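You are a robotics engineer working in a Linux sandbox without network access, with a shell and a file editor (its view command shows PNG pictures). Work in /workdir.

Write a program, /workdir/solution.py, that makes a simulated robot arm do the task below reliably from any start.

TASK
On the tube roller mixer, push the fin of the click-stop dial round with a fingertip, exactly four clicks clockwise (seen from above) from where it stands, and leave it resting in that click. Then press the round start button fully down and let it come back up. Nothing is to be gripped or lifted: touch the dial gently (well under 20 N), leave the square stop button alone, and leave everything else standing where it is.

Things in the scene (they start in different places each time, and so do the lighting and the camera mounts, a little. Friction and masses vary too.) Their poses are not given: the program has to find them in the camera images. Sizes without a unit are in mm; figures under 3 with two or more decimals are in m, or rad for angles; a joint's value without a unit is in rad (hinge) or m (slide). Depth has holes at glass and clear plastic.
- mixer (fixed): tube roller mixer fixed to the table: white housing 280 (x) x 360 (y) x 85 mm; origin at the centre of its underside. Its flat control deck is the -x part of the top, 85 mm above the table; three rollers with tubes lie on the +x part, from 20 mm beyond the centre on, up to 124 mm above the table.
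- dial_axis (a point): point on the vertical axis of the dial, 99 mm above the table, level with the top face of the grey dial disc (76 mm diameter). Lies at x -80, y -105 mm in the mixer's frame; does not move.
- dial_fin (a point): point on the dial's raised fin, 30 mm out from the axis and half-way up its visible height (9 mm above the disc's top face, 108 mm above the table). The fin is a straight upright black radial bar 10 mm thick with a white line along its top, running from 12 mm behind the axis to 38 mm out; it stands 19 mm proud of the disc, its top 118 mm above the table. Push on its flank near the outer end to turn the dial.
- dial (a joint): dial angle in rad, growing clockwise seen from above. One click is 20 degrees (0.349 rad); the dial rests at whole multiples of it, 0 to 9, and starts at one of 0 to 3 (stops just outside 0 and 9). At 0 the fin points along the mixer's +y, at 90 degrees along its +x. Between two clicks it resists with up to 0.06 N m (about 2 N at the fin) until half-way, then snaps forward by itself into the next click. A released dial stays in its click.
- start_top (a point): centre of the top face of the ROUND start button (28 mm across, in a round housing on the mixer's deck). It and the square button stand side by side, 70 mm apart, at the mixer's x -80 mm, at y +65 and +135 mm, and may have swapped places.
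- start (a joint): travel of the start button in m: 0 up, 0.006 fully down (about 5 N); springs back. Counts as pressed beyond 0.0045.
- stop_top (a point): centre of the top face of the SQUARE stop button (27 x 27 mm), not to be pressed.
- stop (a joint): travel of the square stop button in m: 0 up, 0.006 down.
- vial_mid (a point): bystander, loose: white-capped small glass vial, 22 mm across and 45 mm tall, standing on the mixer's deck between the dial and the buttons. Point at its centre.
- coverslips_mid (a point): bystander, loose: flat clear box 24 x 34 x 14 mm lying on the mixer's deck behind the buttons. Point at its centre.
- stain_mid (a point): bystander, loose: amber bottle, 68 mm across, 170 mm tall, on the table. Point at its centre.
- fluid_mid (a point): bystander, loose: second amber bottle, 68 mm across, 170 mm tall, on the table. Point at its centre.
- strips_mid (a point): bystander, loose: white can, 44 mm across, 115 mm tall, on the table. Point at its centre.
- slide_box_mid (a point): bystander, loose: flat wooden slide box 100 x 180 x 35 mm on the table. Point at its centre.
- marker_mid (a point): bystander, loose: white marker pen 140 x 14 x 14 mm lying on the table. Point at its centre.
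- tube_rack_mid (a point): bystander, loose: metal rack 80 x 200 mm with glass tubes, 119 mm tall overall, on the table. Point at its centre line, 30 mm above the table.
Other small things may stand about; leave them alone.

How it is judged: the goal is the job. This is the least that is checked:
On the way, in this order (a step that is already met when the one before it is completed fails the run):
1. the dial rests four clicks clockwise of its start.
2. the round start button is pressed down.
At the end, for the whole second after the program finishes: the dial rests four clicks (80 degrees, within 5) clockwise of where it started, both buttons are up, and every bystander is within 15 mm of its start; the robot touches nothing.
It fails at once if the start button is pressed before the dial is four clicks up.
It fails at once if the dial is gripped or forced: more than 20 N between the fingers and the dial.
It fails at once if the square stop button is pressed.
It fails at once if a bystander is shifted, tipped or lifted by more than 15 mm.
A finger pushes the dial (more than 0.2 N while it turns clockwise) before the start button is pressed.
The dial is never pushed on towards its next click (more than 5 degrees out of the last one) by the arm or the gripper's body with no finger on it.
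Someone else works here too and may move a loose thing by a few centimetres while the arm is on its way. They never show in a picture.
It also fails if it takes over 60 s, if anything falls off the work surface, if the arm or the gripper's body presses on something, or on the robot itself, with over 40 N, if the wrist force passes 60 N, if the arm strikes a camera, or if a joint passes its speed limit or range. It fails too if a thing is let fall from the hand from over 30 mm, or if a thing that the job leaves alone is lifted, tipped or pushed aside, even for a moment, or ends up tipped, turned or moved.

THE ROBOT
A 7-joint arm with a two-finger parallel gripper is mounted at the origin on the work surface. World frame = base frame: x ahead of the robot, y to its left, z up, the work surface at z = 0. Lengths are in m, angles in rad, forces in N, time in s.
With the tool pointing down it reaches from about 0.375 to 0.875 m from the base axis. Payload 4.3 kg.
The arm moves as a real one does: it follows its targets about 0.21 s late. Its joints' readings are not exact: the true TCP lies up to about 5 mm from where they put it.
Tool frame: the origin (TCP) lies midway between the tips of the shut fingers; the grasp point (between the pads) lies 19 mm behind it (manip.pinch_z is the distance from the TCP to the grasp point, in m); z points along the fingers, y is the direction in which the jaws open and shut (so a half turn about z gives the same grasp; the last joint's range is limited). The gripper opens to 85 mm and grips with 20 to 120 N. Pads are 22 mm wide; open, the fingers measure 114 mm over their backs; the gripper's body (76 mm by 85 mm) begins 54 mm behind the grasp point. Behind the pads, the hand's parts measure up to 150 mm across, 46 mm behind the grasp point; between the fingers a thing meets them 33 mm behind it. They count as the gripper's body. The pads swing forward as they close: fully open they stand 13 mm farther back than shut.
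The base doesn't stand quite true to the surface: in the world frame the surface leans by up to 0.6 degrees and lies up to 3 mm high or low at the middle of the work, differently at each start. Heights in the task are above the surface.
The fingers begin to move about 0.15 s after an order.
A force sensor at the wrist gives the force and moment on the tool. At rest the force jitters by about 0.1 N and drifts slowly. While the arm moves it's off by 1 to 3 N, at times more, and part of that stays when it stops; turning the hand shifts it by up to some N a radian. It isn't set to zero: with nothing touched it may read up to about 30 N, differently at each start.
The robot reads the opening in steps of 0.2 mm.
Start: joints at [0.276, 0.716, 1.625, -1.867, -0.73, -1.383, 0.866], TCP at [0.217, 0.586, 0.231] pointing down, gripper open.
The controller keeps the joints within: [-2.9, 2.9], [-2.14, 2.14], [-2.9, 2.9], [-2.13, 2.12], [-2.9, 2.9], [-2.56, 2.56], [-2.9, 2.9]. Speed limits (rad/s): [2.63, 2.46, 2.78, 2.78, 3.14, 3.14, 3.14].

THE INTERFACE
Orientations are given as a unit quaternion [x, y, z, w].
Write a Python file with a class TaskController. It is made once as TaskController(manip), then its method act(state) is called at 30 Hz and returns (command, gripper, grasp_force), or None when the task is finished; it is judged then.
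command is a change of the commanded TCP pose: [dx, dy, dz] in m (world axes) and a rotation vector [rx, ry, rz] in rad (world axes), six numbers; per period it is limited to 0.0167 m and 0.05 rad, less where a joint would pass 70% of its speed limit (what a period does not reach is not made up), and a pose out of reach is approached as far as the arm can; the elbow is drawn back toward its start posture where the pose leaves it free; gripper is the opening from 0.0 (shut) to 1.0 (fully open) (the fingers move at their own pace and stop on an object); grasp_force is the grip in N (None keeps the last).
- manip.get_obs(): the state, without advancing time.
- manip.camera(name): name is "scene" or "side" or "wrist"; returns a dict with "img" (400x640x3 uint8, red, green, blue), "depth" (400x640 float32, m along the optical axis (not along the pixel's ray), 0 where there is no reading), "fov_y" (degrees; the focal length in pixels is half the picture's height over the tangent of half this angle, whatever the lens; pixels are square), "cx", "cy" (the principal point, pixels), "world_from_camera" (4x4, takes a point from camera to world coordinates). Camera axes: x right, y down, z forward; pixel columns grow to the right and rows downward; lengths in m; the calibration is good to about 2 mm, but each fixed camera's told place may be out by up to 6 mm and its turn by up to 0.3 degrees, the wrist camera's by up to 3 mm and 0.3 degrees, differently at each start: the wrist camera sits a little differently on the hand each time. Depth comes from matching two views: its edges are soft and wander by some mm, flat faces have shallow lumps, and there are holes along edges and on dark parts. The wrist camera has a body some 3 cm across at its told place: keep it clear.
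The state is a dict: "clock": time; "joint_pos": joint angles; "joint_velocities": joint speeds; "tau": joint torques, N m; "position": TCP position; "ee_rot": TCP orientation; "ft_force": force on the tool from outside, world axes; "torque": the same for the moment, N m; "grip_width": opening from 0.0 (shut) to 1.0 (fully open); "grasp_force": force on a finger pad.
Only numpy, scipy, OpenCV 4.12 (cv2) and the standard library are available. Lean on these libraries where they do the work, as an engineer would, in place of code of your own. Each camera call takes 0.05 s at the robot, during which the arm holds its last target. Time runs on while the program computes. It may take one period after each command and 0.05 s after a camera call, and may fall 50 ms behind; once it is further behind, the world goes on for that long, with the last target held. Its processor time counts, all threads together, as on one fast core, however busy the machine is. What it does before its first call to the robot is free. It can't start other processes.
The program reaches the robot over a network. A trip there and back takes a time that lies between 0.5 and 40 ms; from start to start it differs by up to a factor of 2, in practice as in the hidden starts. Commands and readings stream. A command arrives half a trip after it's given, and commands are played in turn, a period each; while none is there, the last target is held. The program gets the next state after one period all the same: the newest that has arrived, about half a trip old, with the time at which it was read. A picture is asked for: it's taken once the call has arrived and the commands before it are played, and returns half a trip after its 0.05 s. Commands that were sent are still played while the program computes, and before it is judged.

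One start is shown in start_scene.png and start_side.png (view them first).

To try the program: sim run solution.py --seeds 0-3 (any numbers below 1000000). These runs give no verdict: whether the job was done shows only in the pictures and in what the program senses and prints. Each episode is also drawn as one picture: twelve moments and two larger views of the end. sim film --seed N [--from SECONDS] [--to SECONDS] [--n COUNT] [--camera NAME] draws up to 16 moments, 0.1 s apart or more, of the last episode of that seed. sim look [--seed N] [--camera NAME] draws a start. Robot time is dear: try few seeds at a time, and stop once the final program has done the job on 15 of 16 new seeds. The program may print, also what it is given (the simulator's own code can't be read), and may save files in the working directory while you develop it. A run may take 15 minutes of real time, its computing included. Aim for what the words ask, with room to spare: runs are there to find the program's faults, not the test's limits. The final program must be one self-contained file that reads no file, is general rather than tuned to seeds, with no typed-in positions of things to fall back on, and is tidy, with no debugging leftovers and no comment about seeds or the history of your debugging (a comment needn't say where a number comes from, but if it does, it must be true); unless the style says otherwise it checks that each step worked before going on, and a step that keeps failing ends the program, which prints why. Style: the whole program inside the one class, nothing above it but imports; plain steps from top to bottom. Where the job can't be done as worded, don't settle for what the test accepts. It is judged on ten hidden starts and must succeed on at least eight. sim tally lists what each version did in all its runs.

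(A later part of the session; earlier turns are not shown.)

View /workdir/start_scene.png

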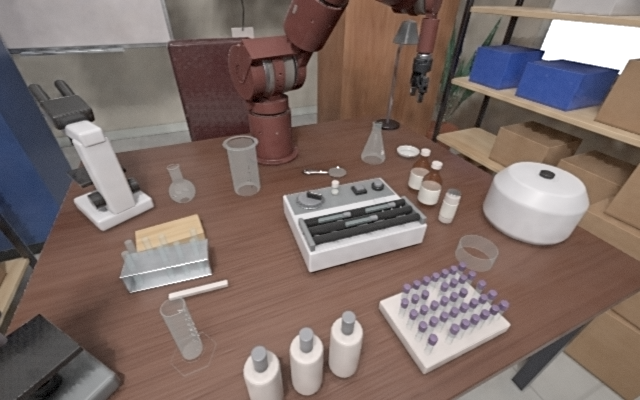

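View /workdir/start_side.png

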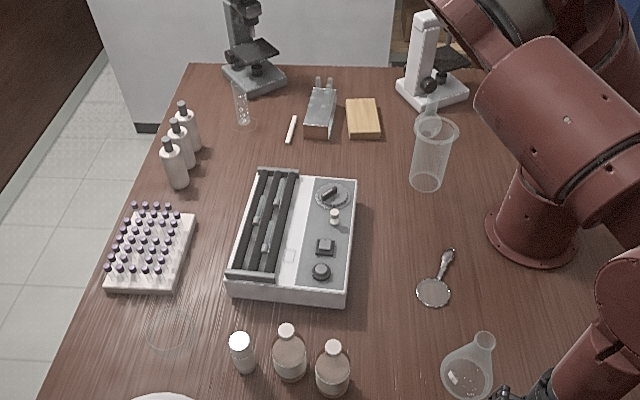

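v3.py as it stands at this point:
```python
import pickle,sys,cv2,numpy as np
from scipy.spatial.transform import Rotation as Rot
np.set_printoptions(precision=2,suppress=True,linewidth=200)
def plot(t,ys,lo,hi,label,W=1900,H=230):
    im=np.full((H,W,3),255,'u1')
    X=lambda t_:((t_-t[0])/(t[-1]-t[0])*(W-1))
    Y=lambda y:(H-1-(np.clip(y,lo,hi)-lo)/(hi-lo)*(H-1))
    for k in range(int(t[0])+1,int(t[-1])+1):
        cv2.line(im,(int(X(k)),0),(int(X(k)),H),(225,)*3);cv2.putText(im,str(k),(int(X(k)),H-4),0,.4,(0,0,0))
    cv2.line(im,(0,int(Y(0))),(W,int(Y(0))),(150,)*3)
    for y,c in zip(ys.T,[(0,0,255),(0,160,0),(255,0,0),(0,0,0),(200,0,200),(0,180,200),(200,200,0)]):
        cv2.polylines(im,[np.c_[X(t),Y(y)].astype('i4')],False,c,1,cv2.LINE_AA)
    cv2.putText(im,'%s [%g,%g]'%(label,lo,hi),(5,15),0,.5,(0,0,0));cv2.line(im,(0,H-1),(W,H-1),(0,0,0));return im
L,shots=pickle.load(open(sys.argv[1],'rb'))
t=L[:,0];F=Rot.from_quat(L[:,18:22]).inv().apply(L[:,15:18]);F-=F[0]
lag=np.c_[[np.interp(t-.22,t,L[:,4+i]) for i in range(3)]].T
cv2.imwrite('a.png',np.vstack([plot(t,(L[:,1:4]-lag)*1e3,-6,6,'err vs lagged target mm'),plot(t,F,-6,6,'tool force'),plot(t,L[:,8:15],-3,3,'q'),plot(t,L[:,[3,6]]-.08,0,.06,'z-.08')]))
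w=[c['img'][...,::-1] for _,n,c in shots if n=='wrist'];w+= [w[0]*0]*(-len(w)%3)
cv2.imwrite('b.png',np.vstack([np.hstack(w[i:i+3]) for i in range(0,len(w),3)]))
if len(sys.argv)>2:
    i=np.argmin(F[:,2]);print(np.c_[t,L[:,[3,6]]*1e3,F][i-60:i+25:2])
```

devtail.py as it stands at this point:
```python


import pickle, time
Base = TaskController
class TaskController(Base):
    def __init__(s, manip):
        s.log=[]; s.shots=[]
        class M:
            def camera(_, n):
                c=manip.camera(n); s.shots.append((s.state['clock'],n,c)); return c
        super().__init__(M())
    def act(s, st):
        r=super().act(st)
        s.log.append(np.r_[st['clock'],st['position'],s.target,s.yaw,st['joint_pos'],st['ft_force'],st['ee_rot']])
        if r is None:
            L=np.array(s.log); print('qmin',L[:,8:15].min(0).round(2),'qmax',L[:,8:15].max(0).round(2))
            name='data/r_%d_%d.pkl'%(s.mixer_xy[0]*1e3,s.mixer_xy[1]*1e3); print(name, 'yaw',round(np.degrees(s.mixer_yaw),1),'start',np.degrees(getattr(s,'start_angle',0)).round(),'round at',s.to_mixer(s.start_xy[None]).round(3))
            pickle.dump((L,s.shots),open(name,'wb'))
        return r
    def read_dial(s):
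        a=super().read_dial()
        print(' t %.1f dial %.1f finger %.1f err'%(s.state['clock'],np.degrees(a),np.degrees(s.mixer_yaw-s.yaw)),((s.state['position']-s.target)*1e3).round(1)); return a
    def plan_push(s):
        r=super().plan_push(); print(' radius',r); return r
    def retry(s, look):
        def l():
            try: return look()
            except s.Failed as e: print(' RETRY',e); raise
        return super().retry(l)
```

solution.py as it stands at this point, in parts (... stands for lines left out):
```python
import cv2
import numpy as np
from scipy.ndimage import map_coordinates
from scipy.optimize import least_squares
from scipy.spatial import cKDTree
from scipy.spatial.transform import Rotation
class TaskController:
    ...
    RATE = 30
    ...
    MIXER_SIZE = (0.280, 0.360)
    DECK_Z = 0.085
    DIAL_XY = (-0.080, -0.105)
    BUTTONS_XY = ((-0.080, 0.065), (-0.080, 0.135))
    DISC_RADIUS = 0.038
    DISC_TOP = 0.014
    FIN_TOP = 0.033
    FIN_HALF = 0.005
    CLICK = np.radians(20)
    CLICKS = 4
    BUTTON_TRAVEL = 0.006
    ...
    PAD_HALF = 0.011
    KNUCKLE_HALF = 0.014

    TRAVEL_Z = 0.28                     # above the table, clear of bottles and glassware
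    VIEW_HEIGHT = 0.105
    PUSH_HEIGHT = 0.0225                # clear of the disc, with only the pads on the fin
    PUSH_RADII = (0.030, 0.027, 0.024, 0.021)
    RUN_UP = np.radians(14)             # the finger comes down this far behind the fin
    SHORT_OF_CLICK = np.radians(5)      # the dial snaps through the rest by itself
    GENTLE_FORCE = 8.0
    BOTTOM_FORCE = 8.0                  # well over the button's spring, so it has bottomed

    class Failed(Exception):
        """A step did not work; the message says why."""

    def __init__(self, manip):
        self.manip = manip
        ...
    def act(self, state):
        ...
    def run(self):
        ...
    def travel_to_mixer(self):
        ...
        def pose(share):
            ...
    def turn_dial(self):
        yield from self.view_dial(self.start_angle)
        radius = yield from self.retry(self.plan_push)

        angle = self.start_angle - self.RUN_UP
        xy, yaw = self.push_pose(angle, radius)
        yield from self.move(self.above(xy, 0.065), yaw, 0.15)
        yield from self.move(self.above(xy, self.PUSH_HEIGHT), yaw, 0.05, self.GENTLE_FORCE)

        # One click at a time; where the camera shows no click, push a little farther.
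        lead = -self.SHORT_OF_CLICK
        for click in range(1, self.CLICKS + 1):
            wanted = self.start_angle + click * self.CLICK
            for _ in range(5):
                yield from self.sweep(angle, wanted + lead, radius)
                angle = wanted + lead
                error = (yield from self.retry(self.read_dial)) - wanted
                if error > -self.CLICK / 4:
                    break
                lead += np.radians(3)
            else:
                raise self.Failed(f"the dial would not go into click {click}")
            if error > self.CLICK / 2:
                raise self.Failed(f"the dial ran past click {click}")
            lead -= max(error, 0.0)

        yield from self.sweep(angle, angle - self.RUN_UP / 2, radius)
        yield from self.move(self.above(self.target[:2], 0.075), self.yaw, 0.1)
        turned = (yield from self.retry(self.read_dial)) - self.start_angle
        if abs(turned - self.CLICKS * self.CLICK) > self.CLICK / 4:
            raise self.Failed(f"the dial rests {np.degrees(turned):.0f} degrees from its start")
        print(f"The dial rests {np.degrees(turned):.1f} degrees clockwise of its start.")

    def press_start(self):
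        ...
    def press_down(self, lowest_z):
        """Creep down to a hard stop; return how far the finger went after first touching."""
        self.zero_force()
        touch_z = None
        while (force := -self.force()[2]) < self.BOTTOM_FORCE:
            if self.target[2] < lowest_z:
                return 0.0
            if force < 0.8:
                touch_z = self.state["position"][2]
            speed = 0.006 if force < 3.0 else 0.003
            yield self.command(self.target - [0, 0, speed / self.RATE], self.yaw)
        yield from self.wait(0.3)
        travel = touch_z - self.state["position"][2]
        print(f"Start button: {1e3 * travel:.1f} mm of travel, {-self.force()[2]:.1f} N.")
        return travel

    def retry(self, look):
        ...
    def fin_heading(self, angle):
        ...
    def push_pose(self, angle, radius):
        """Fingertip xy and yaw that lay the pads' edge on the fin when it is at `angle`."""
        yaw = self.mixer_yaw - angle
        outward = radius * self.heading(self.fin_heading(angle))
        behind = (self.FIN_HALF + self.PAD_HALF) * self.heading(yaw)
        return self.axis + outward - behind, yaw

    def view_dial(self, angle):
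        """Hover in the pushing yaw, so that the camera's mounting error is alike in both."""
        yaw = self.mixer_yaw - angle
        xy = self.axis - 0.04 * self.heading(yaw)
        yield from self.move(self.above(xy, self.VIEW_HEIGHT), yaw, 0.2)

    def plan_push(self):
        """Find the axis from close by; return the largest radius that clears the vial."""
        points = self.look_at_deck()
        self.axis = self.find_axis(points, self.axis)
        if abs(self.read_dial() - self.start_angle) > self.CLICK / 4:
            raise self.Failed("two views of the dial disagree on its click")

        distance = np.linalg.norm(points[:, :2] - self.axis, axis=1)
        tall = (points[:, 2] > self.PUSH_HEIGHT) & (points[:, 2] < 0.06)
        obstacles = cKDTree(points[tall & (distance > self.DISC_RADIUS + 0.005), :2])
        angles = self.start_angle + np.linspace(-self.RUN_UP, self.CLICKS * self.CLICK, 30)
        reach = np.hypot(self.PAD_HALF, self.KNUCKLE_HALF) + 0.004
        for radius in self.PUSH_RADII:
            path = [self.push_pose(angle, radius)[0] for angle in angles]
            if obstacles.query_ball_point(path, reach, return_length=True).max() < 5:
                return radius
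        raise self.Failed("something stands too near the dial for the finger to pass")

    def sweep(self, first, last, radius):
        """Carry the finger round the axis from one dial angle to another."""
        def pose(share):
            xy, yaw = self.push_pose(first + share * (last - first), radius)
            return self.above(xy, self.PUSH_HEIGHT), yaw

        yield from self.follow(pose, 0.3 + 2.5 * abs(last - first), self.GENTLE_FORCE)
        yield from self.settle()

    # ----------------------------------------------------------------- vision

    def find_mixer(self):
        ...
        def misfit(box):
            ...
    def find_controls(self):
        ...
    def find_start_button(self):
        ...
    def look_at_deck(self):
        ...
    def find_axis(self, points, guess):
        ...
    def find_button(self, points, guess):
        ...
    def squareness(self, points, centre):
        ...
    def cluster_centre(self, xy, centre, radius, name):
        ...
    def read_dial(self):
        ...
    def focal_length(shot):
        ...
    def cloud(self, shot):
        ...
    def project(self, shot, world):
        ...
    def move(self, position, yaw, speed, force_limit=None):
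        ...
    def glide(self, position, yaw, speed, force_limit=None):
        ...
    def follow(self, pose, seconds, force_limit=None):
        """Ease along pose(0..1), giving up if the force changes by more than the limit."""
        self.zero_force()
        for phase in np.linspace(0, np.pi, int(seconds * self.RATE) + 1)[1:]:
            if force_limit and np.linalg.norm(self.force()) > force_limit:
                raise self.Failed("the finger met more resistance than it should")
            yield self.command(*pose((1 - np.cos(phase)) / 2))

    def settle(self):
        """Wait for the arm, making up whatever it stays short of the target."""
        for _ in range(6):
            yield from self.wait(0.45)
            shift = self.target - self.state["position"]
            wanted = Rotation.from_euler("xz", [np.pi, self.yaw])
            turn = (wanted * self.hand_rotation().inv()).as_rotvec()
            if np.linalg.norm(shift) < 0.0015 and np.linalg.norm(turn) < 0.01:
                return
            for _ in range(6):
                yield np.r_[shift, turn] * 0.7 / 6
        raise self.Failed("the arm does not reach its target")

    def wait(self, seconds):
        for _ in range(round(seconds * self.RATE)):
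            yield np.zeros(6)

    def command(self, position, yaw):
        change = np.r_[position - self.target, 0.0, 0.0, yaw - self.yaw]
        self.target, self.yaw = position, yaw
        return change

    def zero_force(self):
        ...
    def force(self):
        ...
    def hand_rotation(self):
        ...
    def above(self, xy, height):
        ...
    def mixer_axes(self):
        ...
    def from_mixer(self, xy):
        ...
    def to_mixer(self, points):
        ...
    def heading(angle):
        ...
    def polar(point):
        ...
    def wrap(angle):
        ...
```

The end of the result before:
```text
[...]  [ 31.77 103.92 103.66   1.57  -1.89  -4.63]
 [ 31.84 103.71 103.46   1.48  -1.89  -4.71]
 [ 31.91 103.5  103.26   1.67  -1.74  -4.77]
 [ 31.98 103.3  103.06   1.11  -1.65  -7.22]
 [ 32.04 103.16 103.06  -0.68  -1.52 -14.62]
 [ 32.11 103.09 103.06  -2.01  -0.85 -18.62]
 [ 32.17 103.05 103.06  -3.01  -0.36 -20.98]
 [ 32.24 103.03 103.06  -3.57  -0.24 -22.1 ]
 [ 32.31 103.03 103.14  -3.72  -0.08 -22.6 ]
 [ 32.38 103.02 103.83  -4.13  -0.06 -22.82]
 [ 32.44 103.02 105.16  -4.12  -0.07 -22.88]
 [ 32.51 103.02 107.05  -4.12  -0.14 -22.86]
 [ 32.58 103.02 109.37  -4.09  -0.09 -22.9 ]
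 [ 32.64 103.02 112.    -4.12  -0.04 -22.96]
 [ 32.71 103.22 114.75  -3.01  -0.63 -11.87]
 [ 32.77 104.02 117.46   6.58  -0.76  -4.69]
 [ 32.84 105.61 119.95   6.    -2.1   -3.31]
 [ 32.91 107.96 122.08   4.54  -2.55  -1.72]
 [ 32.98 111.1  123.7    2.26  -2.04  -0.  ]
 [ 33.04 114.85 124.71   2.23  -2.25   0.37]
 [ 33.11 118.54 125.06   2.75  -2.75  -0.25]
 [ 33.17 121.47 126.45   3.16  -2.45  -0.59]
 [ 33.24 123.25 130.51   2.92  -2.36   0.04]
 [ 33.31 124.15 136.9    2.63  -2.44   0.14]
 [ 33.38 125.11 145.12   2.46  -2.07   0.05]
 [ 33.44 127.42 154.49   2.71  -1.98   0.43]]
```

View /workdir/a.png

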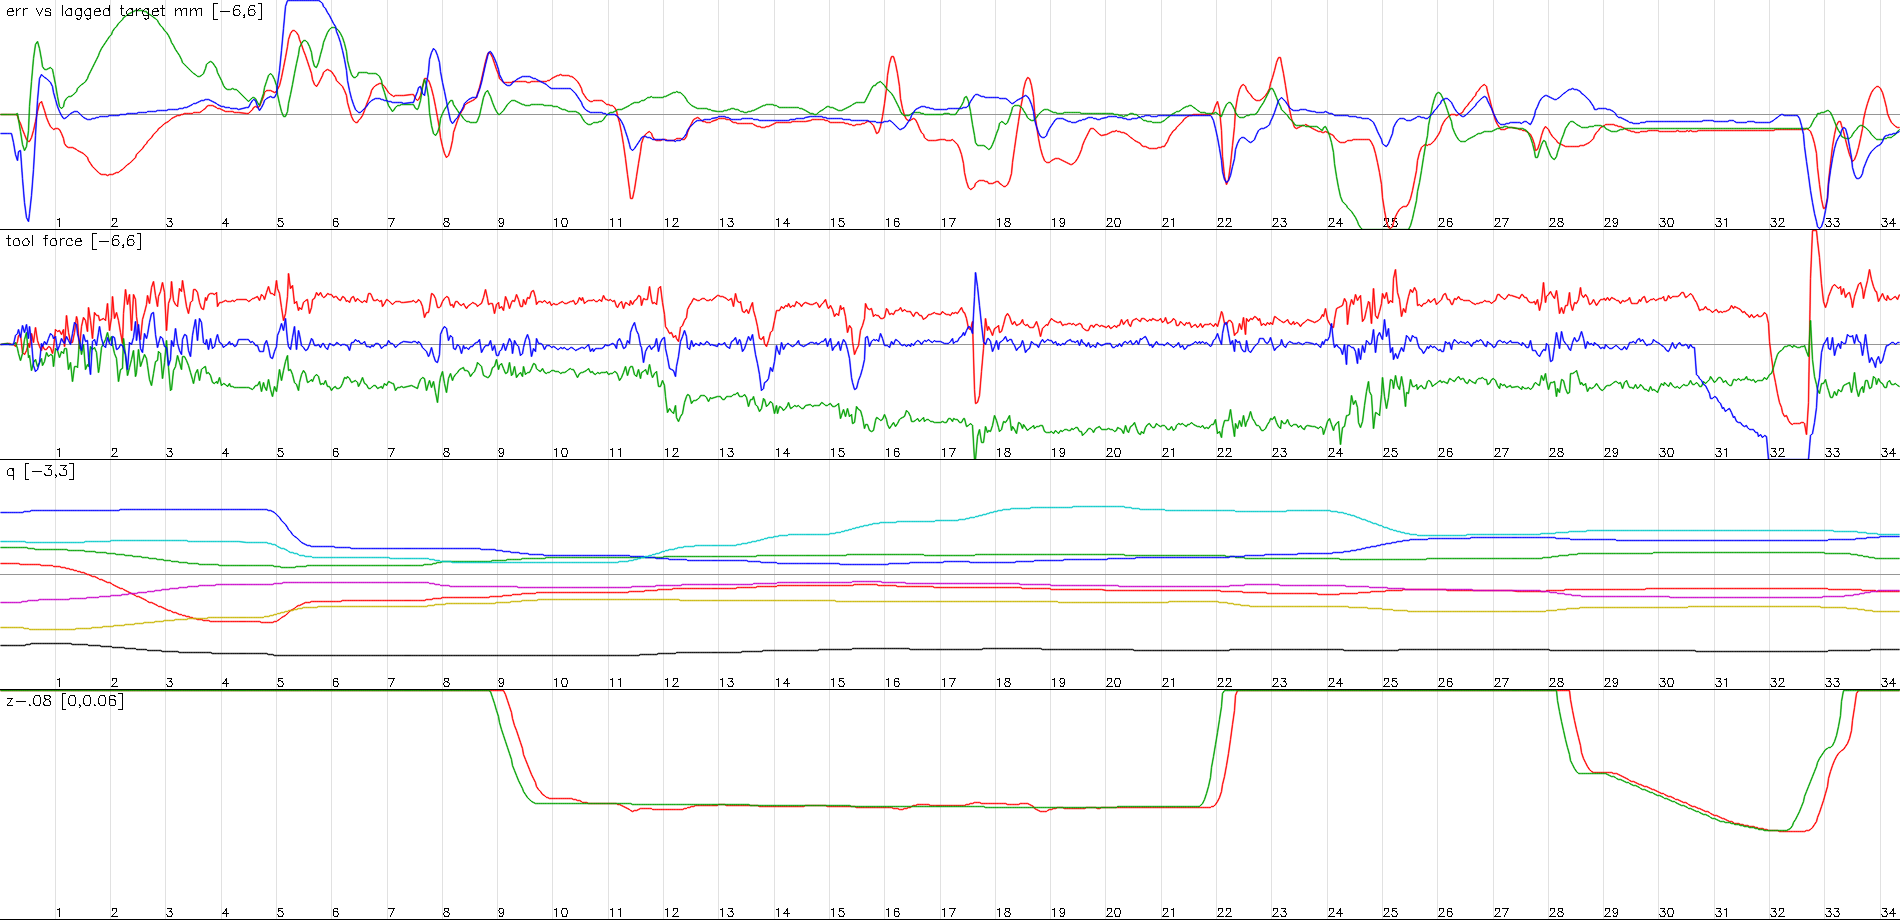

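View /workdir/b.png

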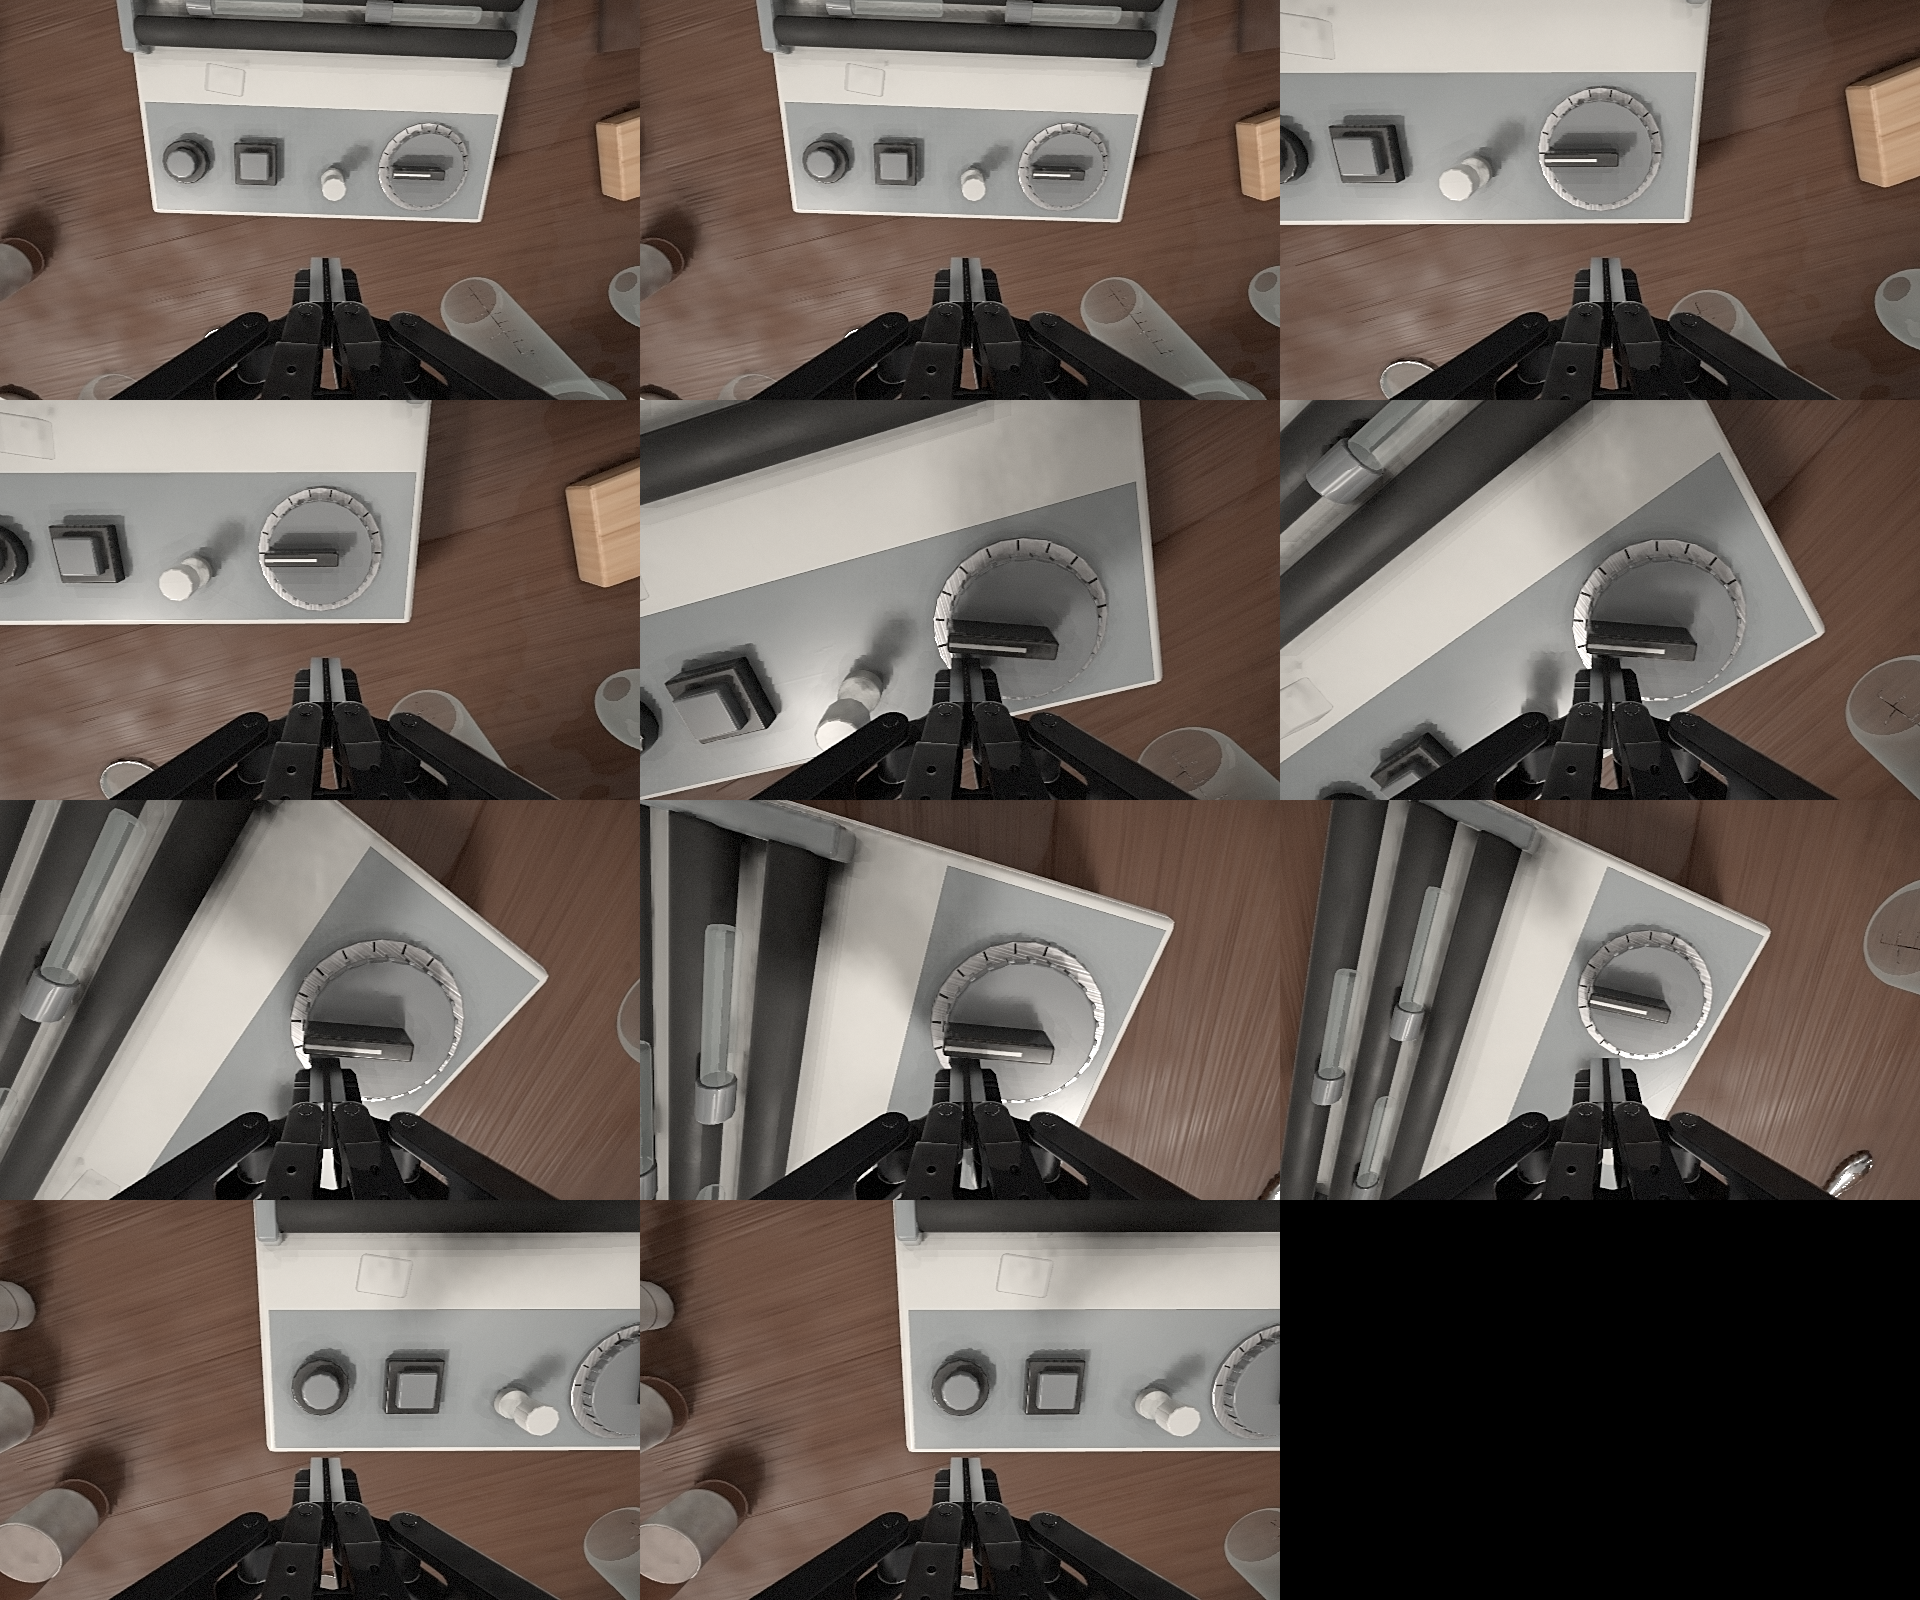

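```bash
cd /workdir; python3 - <<'E'
s=open('solution.py').read()
def rep(a,b):
    global s
    assert s.count(a)==1,a
    s=s.replace(a,b)
a=s.index("        # One click at a time");b=s.index("        yield from self.sweep(angle, angle - self.RUN_UP / 2")
s=s[:a]+'''        # One click at a time, adjusting how far to push by what the camera shows.
        clicks, misses, lead = 0, 0, -self.SHORT_OF_CLICK
        while clicks < self.CLICKS:
            wanted = self.start_angle + (clicks + 1) * self.CLICK
            yield from self.sweep(angle, wanted + lead, radius)
            angle = wanted + lead
            error = (yield from self.retry(self.read_dial)) - wanted
            if error < -self.CLICK / 4:
                misses += 1
                if misses > 5:
                    raise self.Failed(f"the dial would not go into click {clicks + 1}")
                lead += np.radians(2.5)
            else:
                clicks += 1 + round(error / self.CLICK)
                if error > np.radians(2):
                    lead -= min(error, self.CLICK / 2)

'''+s[b:]
a=s.index("    def settle(self)");b=s.index("    def wait(self")
s=s[:a]+'''    def settle(self):
        """Wait until the arm stands on its target, making up any motion that was cut short."""
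        wanted = Rotation.from_euler("xz", [np.pi, self.yaw])
        for _ in range(4):
            yield from self.wait(0.25)
            for _ in range(12):
                before = np.array(self.state["position"])
                yield from self.wait(0.1)
                shift = self.target - self.state["position"]
                turn = (wanted * self.hand_rotation().inv()).as_rotvec()
                still = np.linalg.norm(self.state["position"] - before) < 0.0004
                if still and np.linalg.norm(shift) < 0.0015 and np.linalg.norm(turn) < 0.01:
                    return
            for _ in range(10):
                yield np.r_[shift, turn] / 10
        raise self.Failed("the arm does not reach its target")

'''+s[b:]
rep("speed = 0.006 if force < 3.0 else 0.003","sunk = touch_z - self.state[\"position\"][2]\n            speed = 0.006 if sunk < self.BUTTON_TRAVEL / 2 else 0.0012")
rep("        touch_z = None\n","        touch_z = self.state[\"position\"][2]\n")
rep("GENTLE_FORCE = 8.0","GENTLE_FORCE = 10.0")
rep("BOTTOM_FORCE = 8.0 ","BOTTOM_FORCE = 7.5 ")
rep('''        yield from self.view_dial(self.start_angle)
''','''        # Look in the pushing yaw, so that the camera's mounting error is alike in both.
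        yaw = self.mixer_yaw - self.start_angle
        view = self.axis - 0.03 * self.heading(yaw)
        yield from self.move(self.above(view, self.VIEW_HEIGHT), yaw, 0.12)
''')
a=s.index("    def view_dial(");b=s.index("    def plan_push(")
s=s[:a]+s[b:]
rep("yield from self.move(self.above(xy, 0.065), yaw, 0.15)","yield from self.move(self.above(xy, 0.065), yaw, 0.1)")
rep("0.3 + 2.5 * abs(last - first)","0.3 + 3.0 * abs(last - first)")
open('solution.py','w').write(s)
d=open('devtail.py').read().replace("L[:,8:15].min(0).round(2)","L[:,8:15].min(0).round(3)")
d=d.replace("            name='data","            F=Rotation.from_quat(L[:,18:22]).inv().apply(L[:,15:18]); k=(L[:,0]>s.t0)&(L[:,0]<s.t1); F=F[k]; print('dial peak dF',np.linalg.norm(F[10:]-F[:-10],axis=1).max().round(1) if len(F)>10 else None)\n            name='data")
d=d.replace("s.log=[];","s.t0=s.t1=0; s.log=[];")
d+='''    def sweep(s,*a):
        s.t0=s.t0 or s.state['clock']
        yield from super().sweep(*a)
        s.t1=s.state['clock']
'''
open('devtail.py','w').write(d)
E
cat solution.py devtail.py > dev.py; sim run dev.py --seeds 1-4
```

```text
seed 1: ran (32.7 s)
  peaks (forces smoothed over 0.04 s; joint_speed as a share of its limit): {'wrist_N': 14.8, 'joint_speed': 0.37}
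  printed:
     t 3.7 dial 20.0 finger -0.8 err [-0.1  1.4  0.4]
     t 5.9 dial 19.5 finger 20.0 err [-0.1  0.6  0.8]
     radius 0.03
     t 11.2 dial 40.5 finger 35.0 err [0.1 0.3 0.4]
     t 12.9 dial 60.5 finger 55.0 err [-0.1  0.2  0.4]
     t 15.1 dial 81.0 finger 75.0 err [-0.2  0.4 -0.6]
     t 17.2 dial 101.0 finger 95.0 err [0.  0.3 0.1]
     t 20.1 dial 100.5 finger 88.0 err [0.1 0.3 0.3]
    The dial rests 80.5 degrees clockwise of its start.
    Start button: 6.3 mm of travel, 13.4 N.
    Done: the dial is four clicks on and the start button was pressed.
    qmin [-1.226  0.236  0.507 -2.125 -0.73  -1.451  0.425] qmax [ 0.28  0.72  1.97 -1.8  -0.27 -0.69  1.88]
    dial peak dF 3.4
    data/r_591_79.pkl yaw 14.7 start 20.0 round at [[-0.08   0.134]]
seed 2: ran (33.65 s)
  peaks (forces smoothed over 0.04 s; joint_speed as a share of its limit): {'wrist_N': 13.22, 'joint_speed': 0.49}
  printed:
     t 4.4 dial 40.0 finger -1.3 err [-1.   0.5 -0.3]
     t 6.8 dial 40.0 finger 40.0 err [0.5 0.1 0.9]
     radius 0.03
     t 12.1 dial 61.0 finger 55.0 err [-0.   0.3  0.4]
     t 13.9 dial 79.5 finger 75.0 err [-0.   0.3  0.4]
     t 16.1 dial 99.5 finger 95.0 err [-0.3  0.2  0.6]
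     t 18.3 dial 119.0 finger 115.0 err [0.3 0.2 0.6]
     t 21.1 dial 120.0 finger 108.0 err [0.2 0.3 0.5]
    The dial rests 80.0 degrees clockwise of its start.
    Start button: 6.3 mm of travel, 13.1 N.
    Done: the dial is four clicks on and the start button was pressed.
    qmin [-1.427  0.034  0.097 -2.126 -0.73  -1.451  0.641] qmax [ 0.28  0.72  1.86 -1.8  -0.04 -0.62  2.24]
    dial peak dF 5.6
    data/r_561_-39.pkl yaw -15.0 start 40.0 round at [[-0.08   0.134]]
seed 3: ran (36.05 s)
  peaks (forces smoothed over 0.04 s; joint_speed as a share of its limit): {'wrist_N': 13.61, 'joint_speed': 0.43}
  printed:
     t 5.8 dial 58.5 finger -0.4 err [ 0.2 -0.6  0.2]
     t 8.0 dial 60.0 finger 60.0 err [-0.1  1.   0.3]
     radius 0.03
     t 13.6 dial 79.0 finger 75.0 err [0.2 0.4 0.2]
     t 15.3 dial 100.0 finger 95.0 err [0.3 0.4 0.2]
     t 17.1 dial 119.0 finger 115.0 err [0.3 0.4 0.2]
     t 18.8 dial 139.0 finger 135.0 err [0.3 0.2 0.1]
     t 22.5 dial 139.5 finger 128.0 err [0.5 0.2 0.2]
    The dial rests 79.5 degrees clockwise of its start.
    Start button: 6.3 mm of travel, 13.0 N.
    Done: the dial is four clicks on and the start button was pressed.
    qmin [-2.39  -1.258  1.592 -2.126 -0.73  -1.451 -0.795] qmax [ 0.28  0.72  2.27 -1.8   1.4  -0.72  1.34]
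    dial peak dF 4.2
    data/r_544_-47.pkl yaw 1.8 start 60.0 round at [[-0.08   0.134]]
seed 4: ran (32.97 s)
  peaks (forces smoothed over 0.04 s; joint_speed as a share of its limit): {'wrist_N': 12.56, 'joint_speed': 0.26}
  printed:
     t 4.2 dial 60.5 finger -1.7 err [0.1 1.4 0.3]
     t 6.4 dial 59.5 finger 60.0 err [0.1 0.5 0.7]
     radius 0.03
     t 11.6 dial 80.0 finger 75.0 err [-0.   0.3  0.3]
     t 13.3 dial 99.0 finger 95.0 err [0.  0.4 0.4]
     t 15.1 dial 120.5 finger 115.0 err [0.1 0.5 0.4]
     t 17.2 dial 139.5 finger 135.0 err [-0.1 -0.3  0.4]
     t 19.5 dial 140.0 finger 128.0 err [-0.2  0.3 -0.5]
    The dial rests 80.0 degrees clockwise of its start.
    Start button: 6.3 mm of travel, 11.9 N.
    Done: the dial is four clicks on and the start button was pressed.
    qmin [-1.048  0.343  0.508 -2.106 -0.848 -1.452  0.828] qmax [ 0.28  0.76  1.68 -1.8  -0.34 -0.78  2.88]
    dial peak dF 5.4
    data/r_640_0.pkl yaw -15.0 start 60.0 round at [[-0.08   0.134]]
seed 1 drawn, picture: /workdir/pics/film_12_1.png
seed 2 drawn, picture: /workdir/pics/film_12_2.png
seed 3 drawn, picture: /workdir/pics/film_12_3.png
seed 4 drawn, picture: /workdir/pics/film_12_4.png
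4 run
```

View /workdir/pics/film_12_3.png

```bash
cd /workdir; python3 v3.py data/r_544_-47.pkl; cp a.png a3.png; python3 v3.py data/r_640_0.pkl; cat > kin.py <<'E'
import pickle,glob,numpy as np
from scipy.spatial.transform import Rotation as Rot
from scipy.optimize import least_squares
np.set_printoptions(precision=3,suppress=True,linewidth=200)
def fk(q,x,signs,all=False):
    R=np.tile(np.eye(3),(len(q),1,1));p=np.zeros((len(q),3));ps=[]
    for i in range(7):
        p=p+R@x[3*i:3*i+3];ps.append(p)
        ax=np.array([0,0,1.]) if i%2==0 else np.array([0,1.,0])
        R=R@Rot.from_rotvec(q[:,i,None]*ax*signs[i]).as_matrix()
    p=p+R@x[21:24];ps.append(p)
    return (ps,R) if all else (p,R)
if __name__=='__main__':
    L=np.vstack([pickle.load(open(f,'rb'))[0][::10] for f in glob.glob('data/r_*')])
    q=L[:,8:15];Rm=Rot.from_quat(L[:,18:22])
    import itertools
    best=[]
    for s in itertools.product([1,-1],repeat=7):
        _,R=fk(q[::10],np.zeros(24),s);D=Rot.from_matrix(R).inv()*Rm[::10];m=D.mean();best.append(((D*m.inv()).magnitude().mean(),s,m.as_rotvec()))
    best.sort(key=lambda b:b[0]);print(best[:5]);s=best[0][1]
    r=least_squares(lambda x:np.r_[(fk(q,x,s)[0]-L[:,1:4]).ravel(),x*1e-3],np.zeros(24));print(r.x.reshape(8,3),abs(r.fun).max())
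    pickle.dump((r.x,s,best[0][2]),open('data/kin.pkl','wb'))
E
python3 kin.py
```

View /workdir/a3.png

View /workdir/a.png

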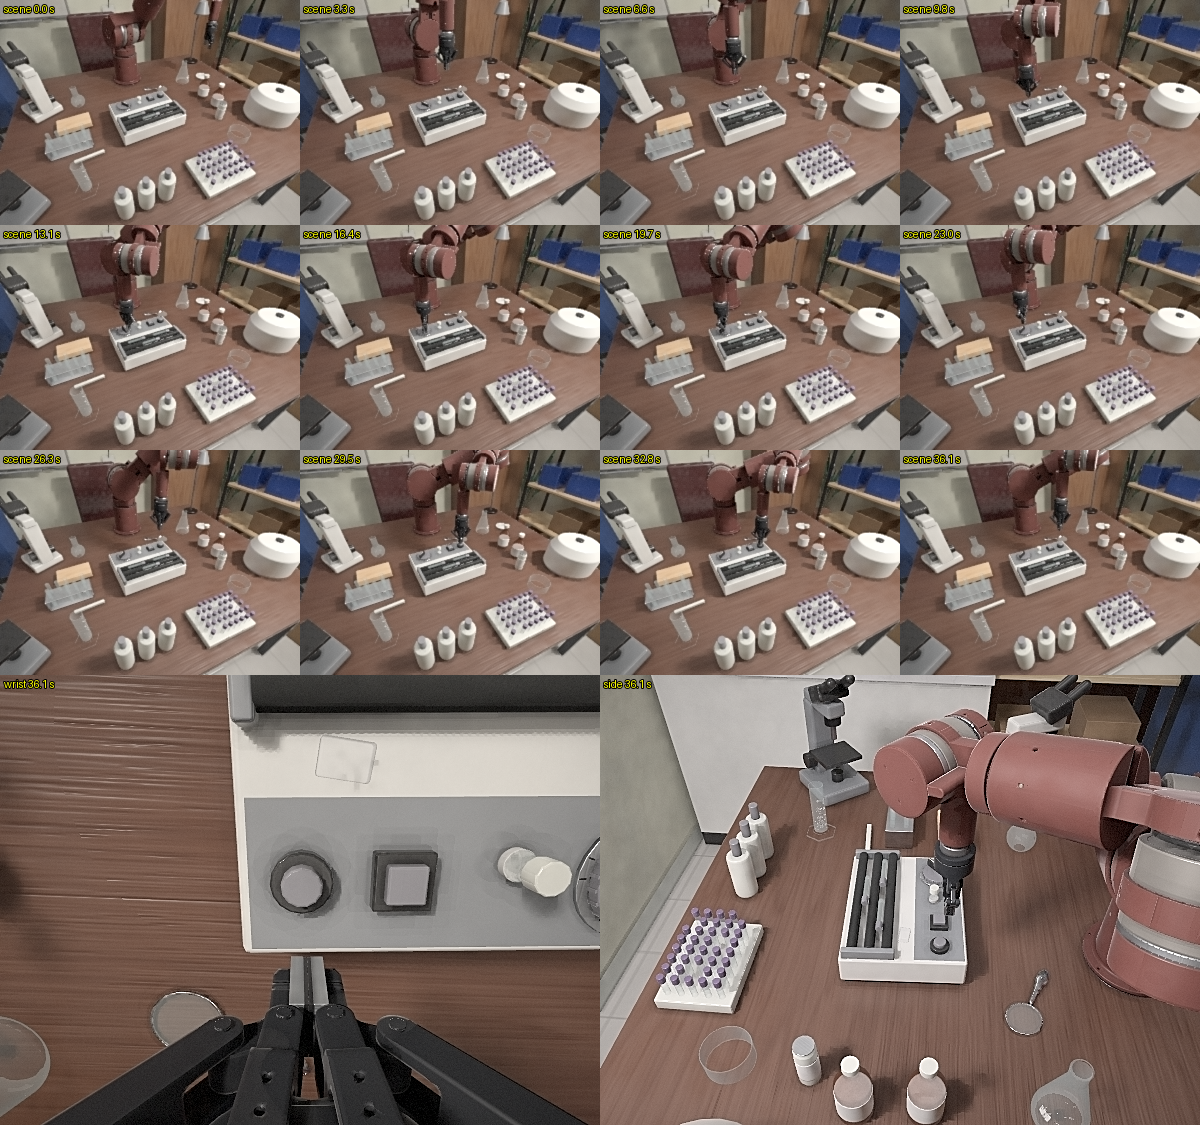

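```text
[(np.float64(2.0834061438376034e-16), (1, 1, 1, -1, 1, -1, 1), array([0.   , 0.   , 3.142])), (np.float64(0.0038515036664061456), (1, -1, 1, 1, 1, 1, 1), array([ 0.001, -0.002,  3.142])), (np.float64(0.5426961836141573), (1, -1, 1, -1, -1, 1, -1), array([-2.526, -0.184, -0.579])), (np.float64(0.5429750581542142), (1, 1, 1, 1, -1, -1, -1), array([ 2.525,  0.184, -0.579])), (np.float64(0.5895277074828699), (1, -1, 1, -1, -1, -1, 1), array([ 0.165, -0.603,  2.875]))]
[[ 0.    -0.     0.182]
 [ 0.     0.055  0.182]
 [ 0.     0.055  0.246]
 [ 0.    -0.045  0.246]
 [ 0.    -0.045  0.196]
 [ 0.    -0.035  0.196]
 [ 0.    -0.035  0.186]
 [-0.     0.     0.186]] 0.0002460549653318899
```

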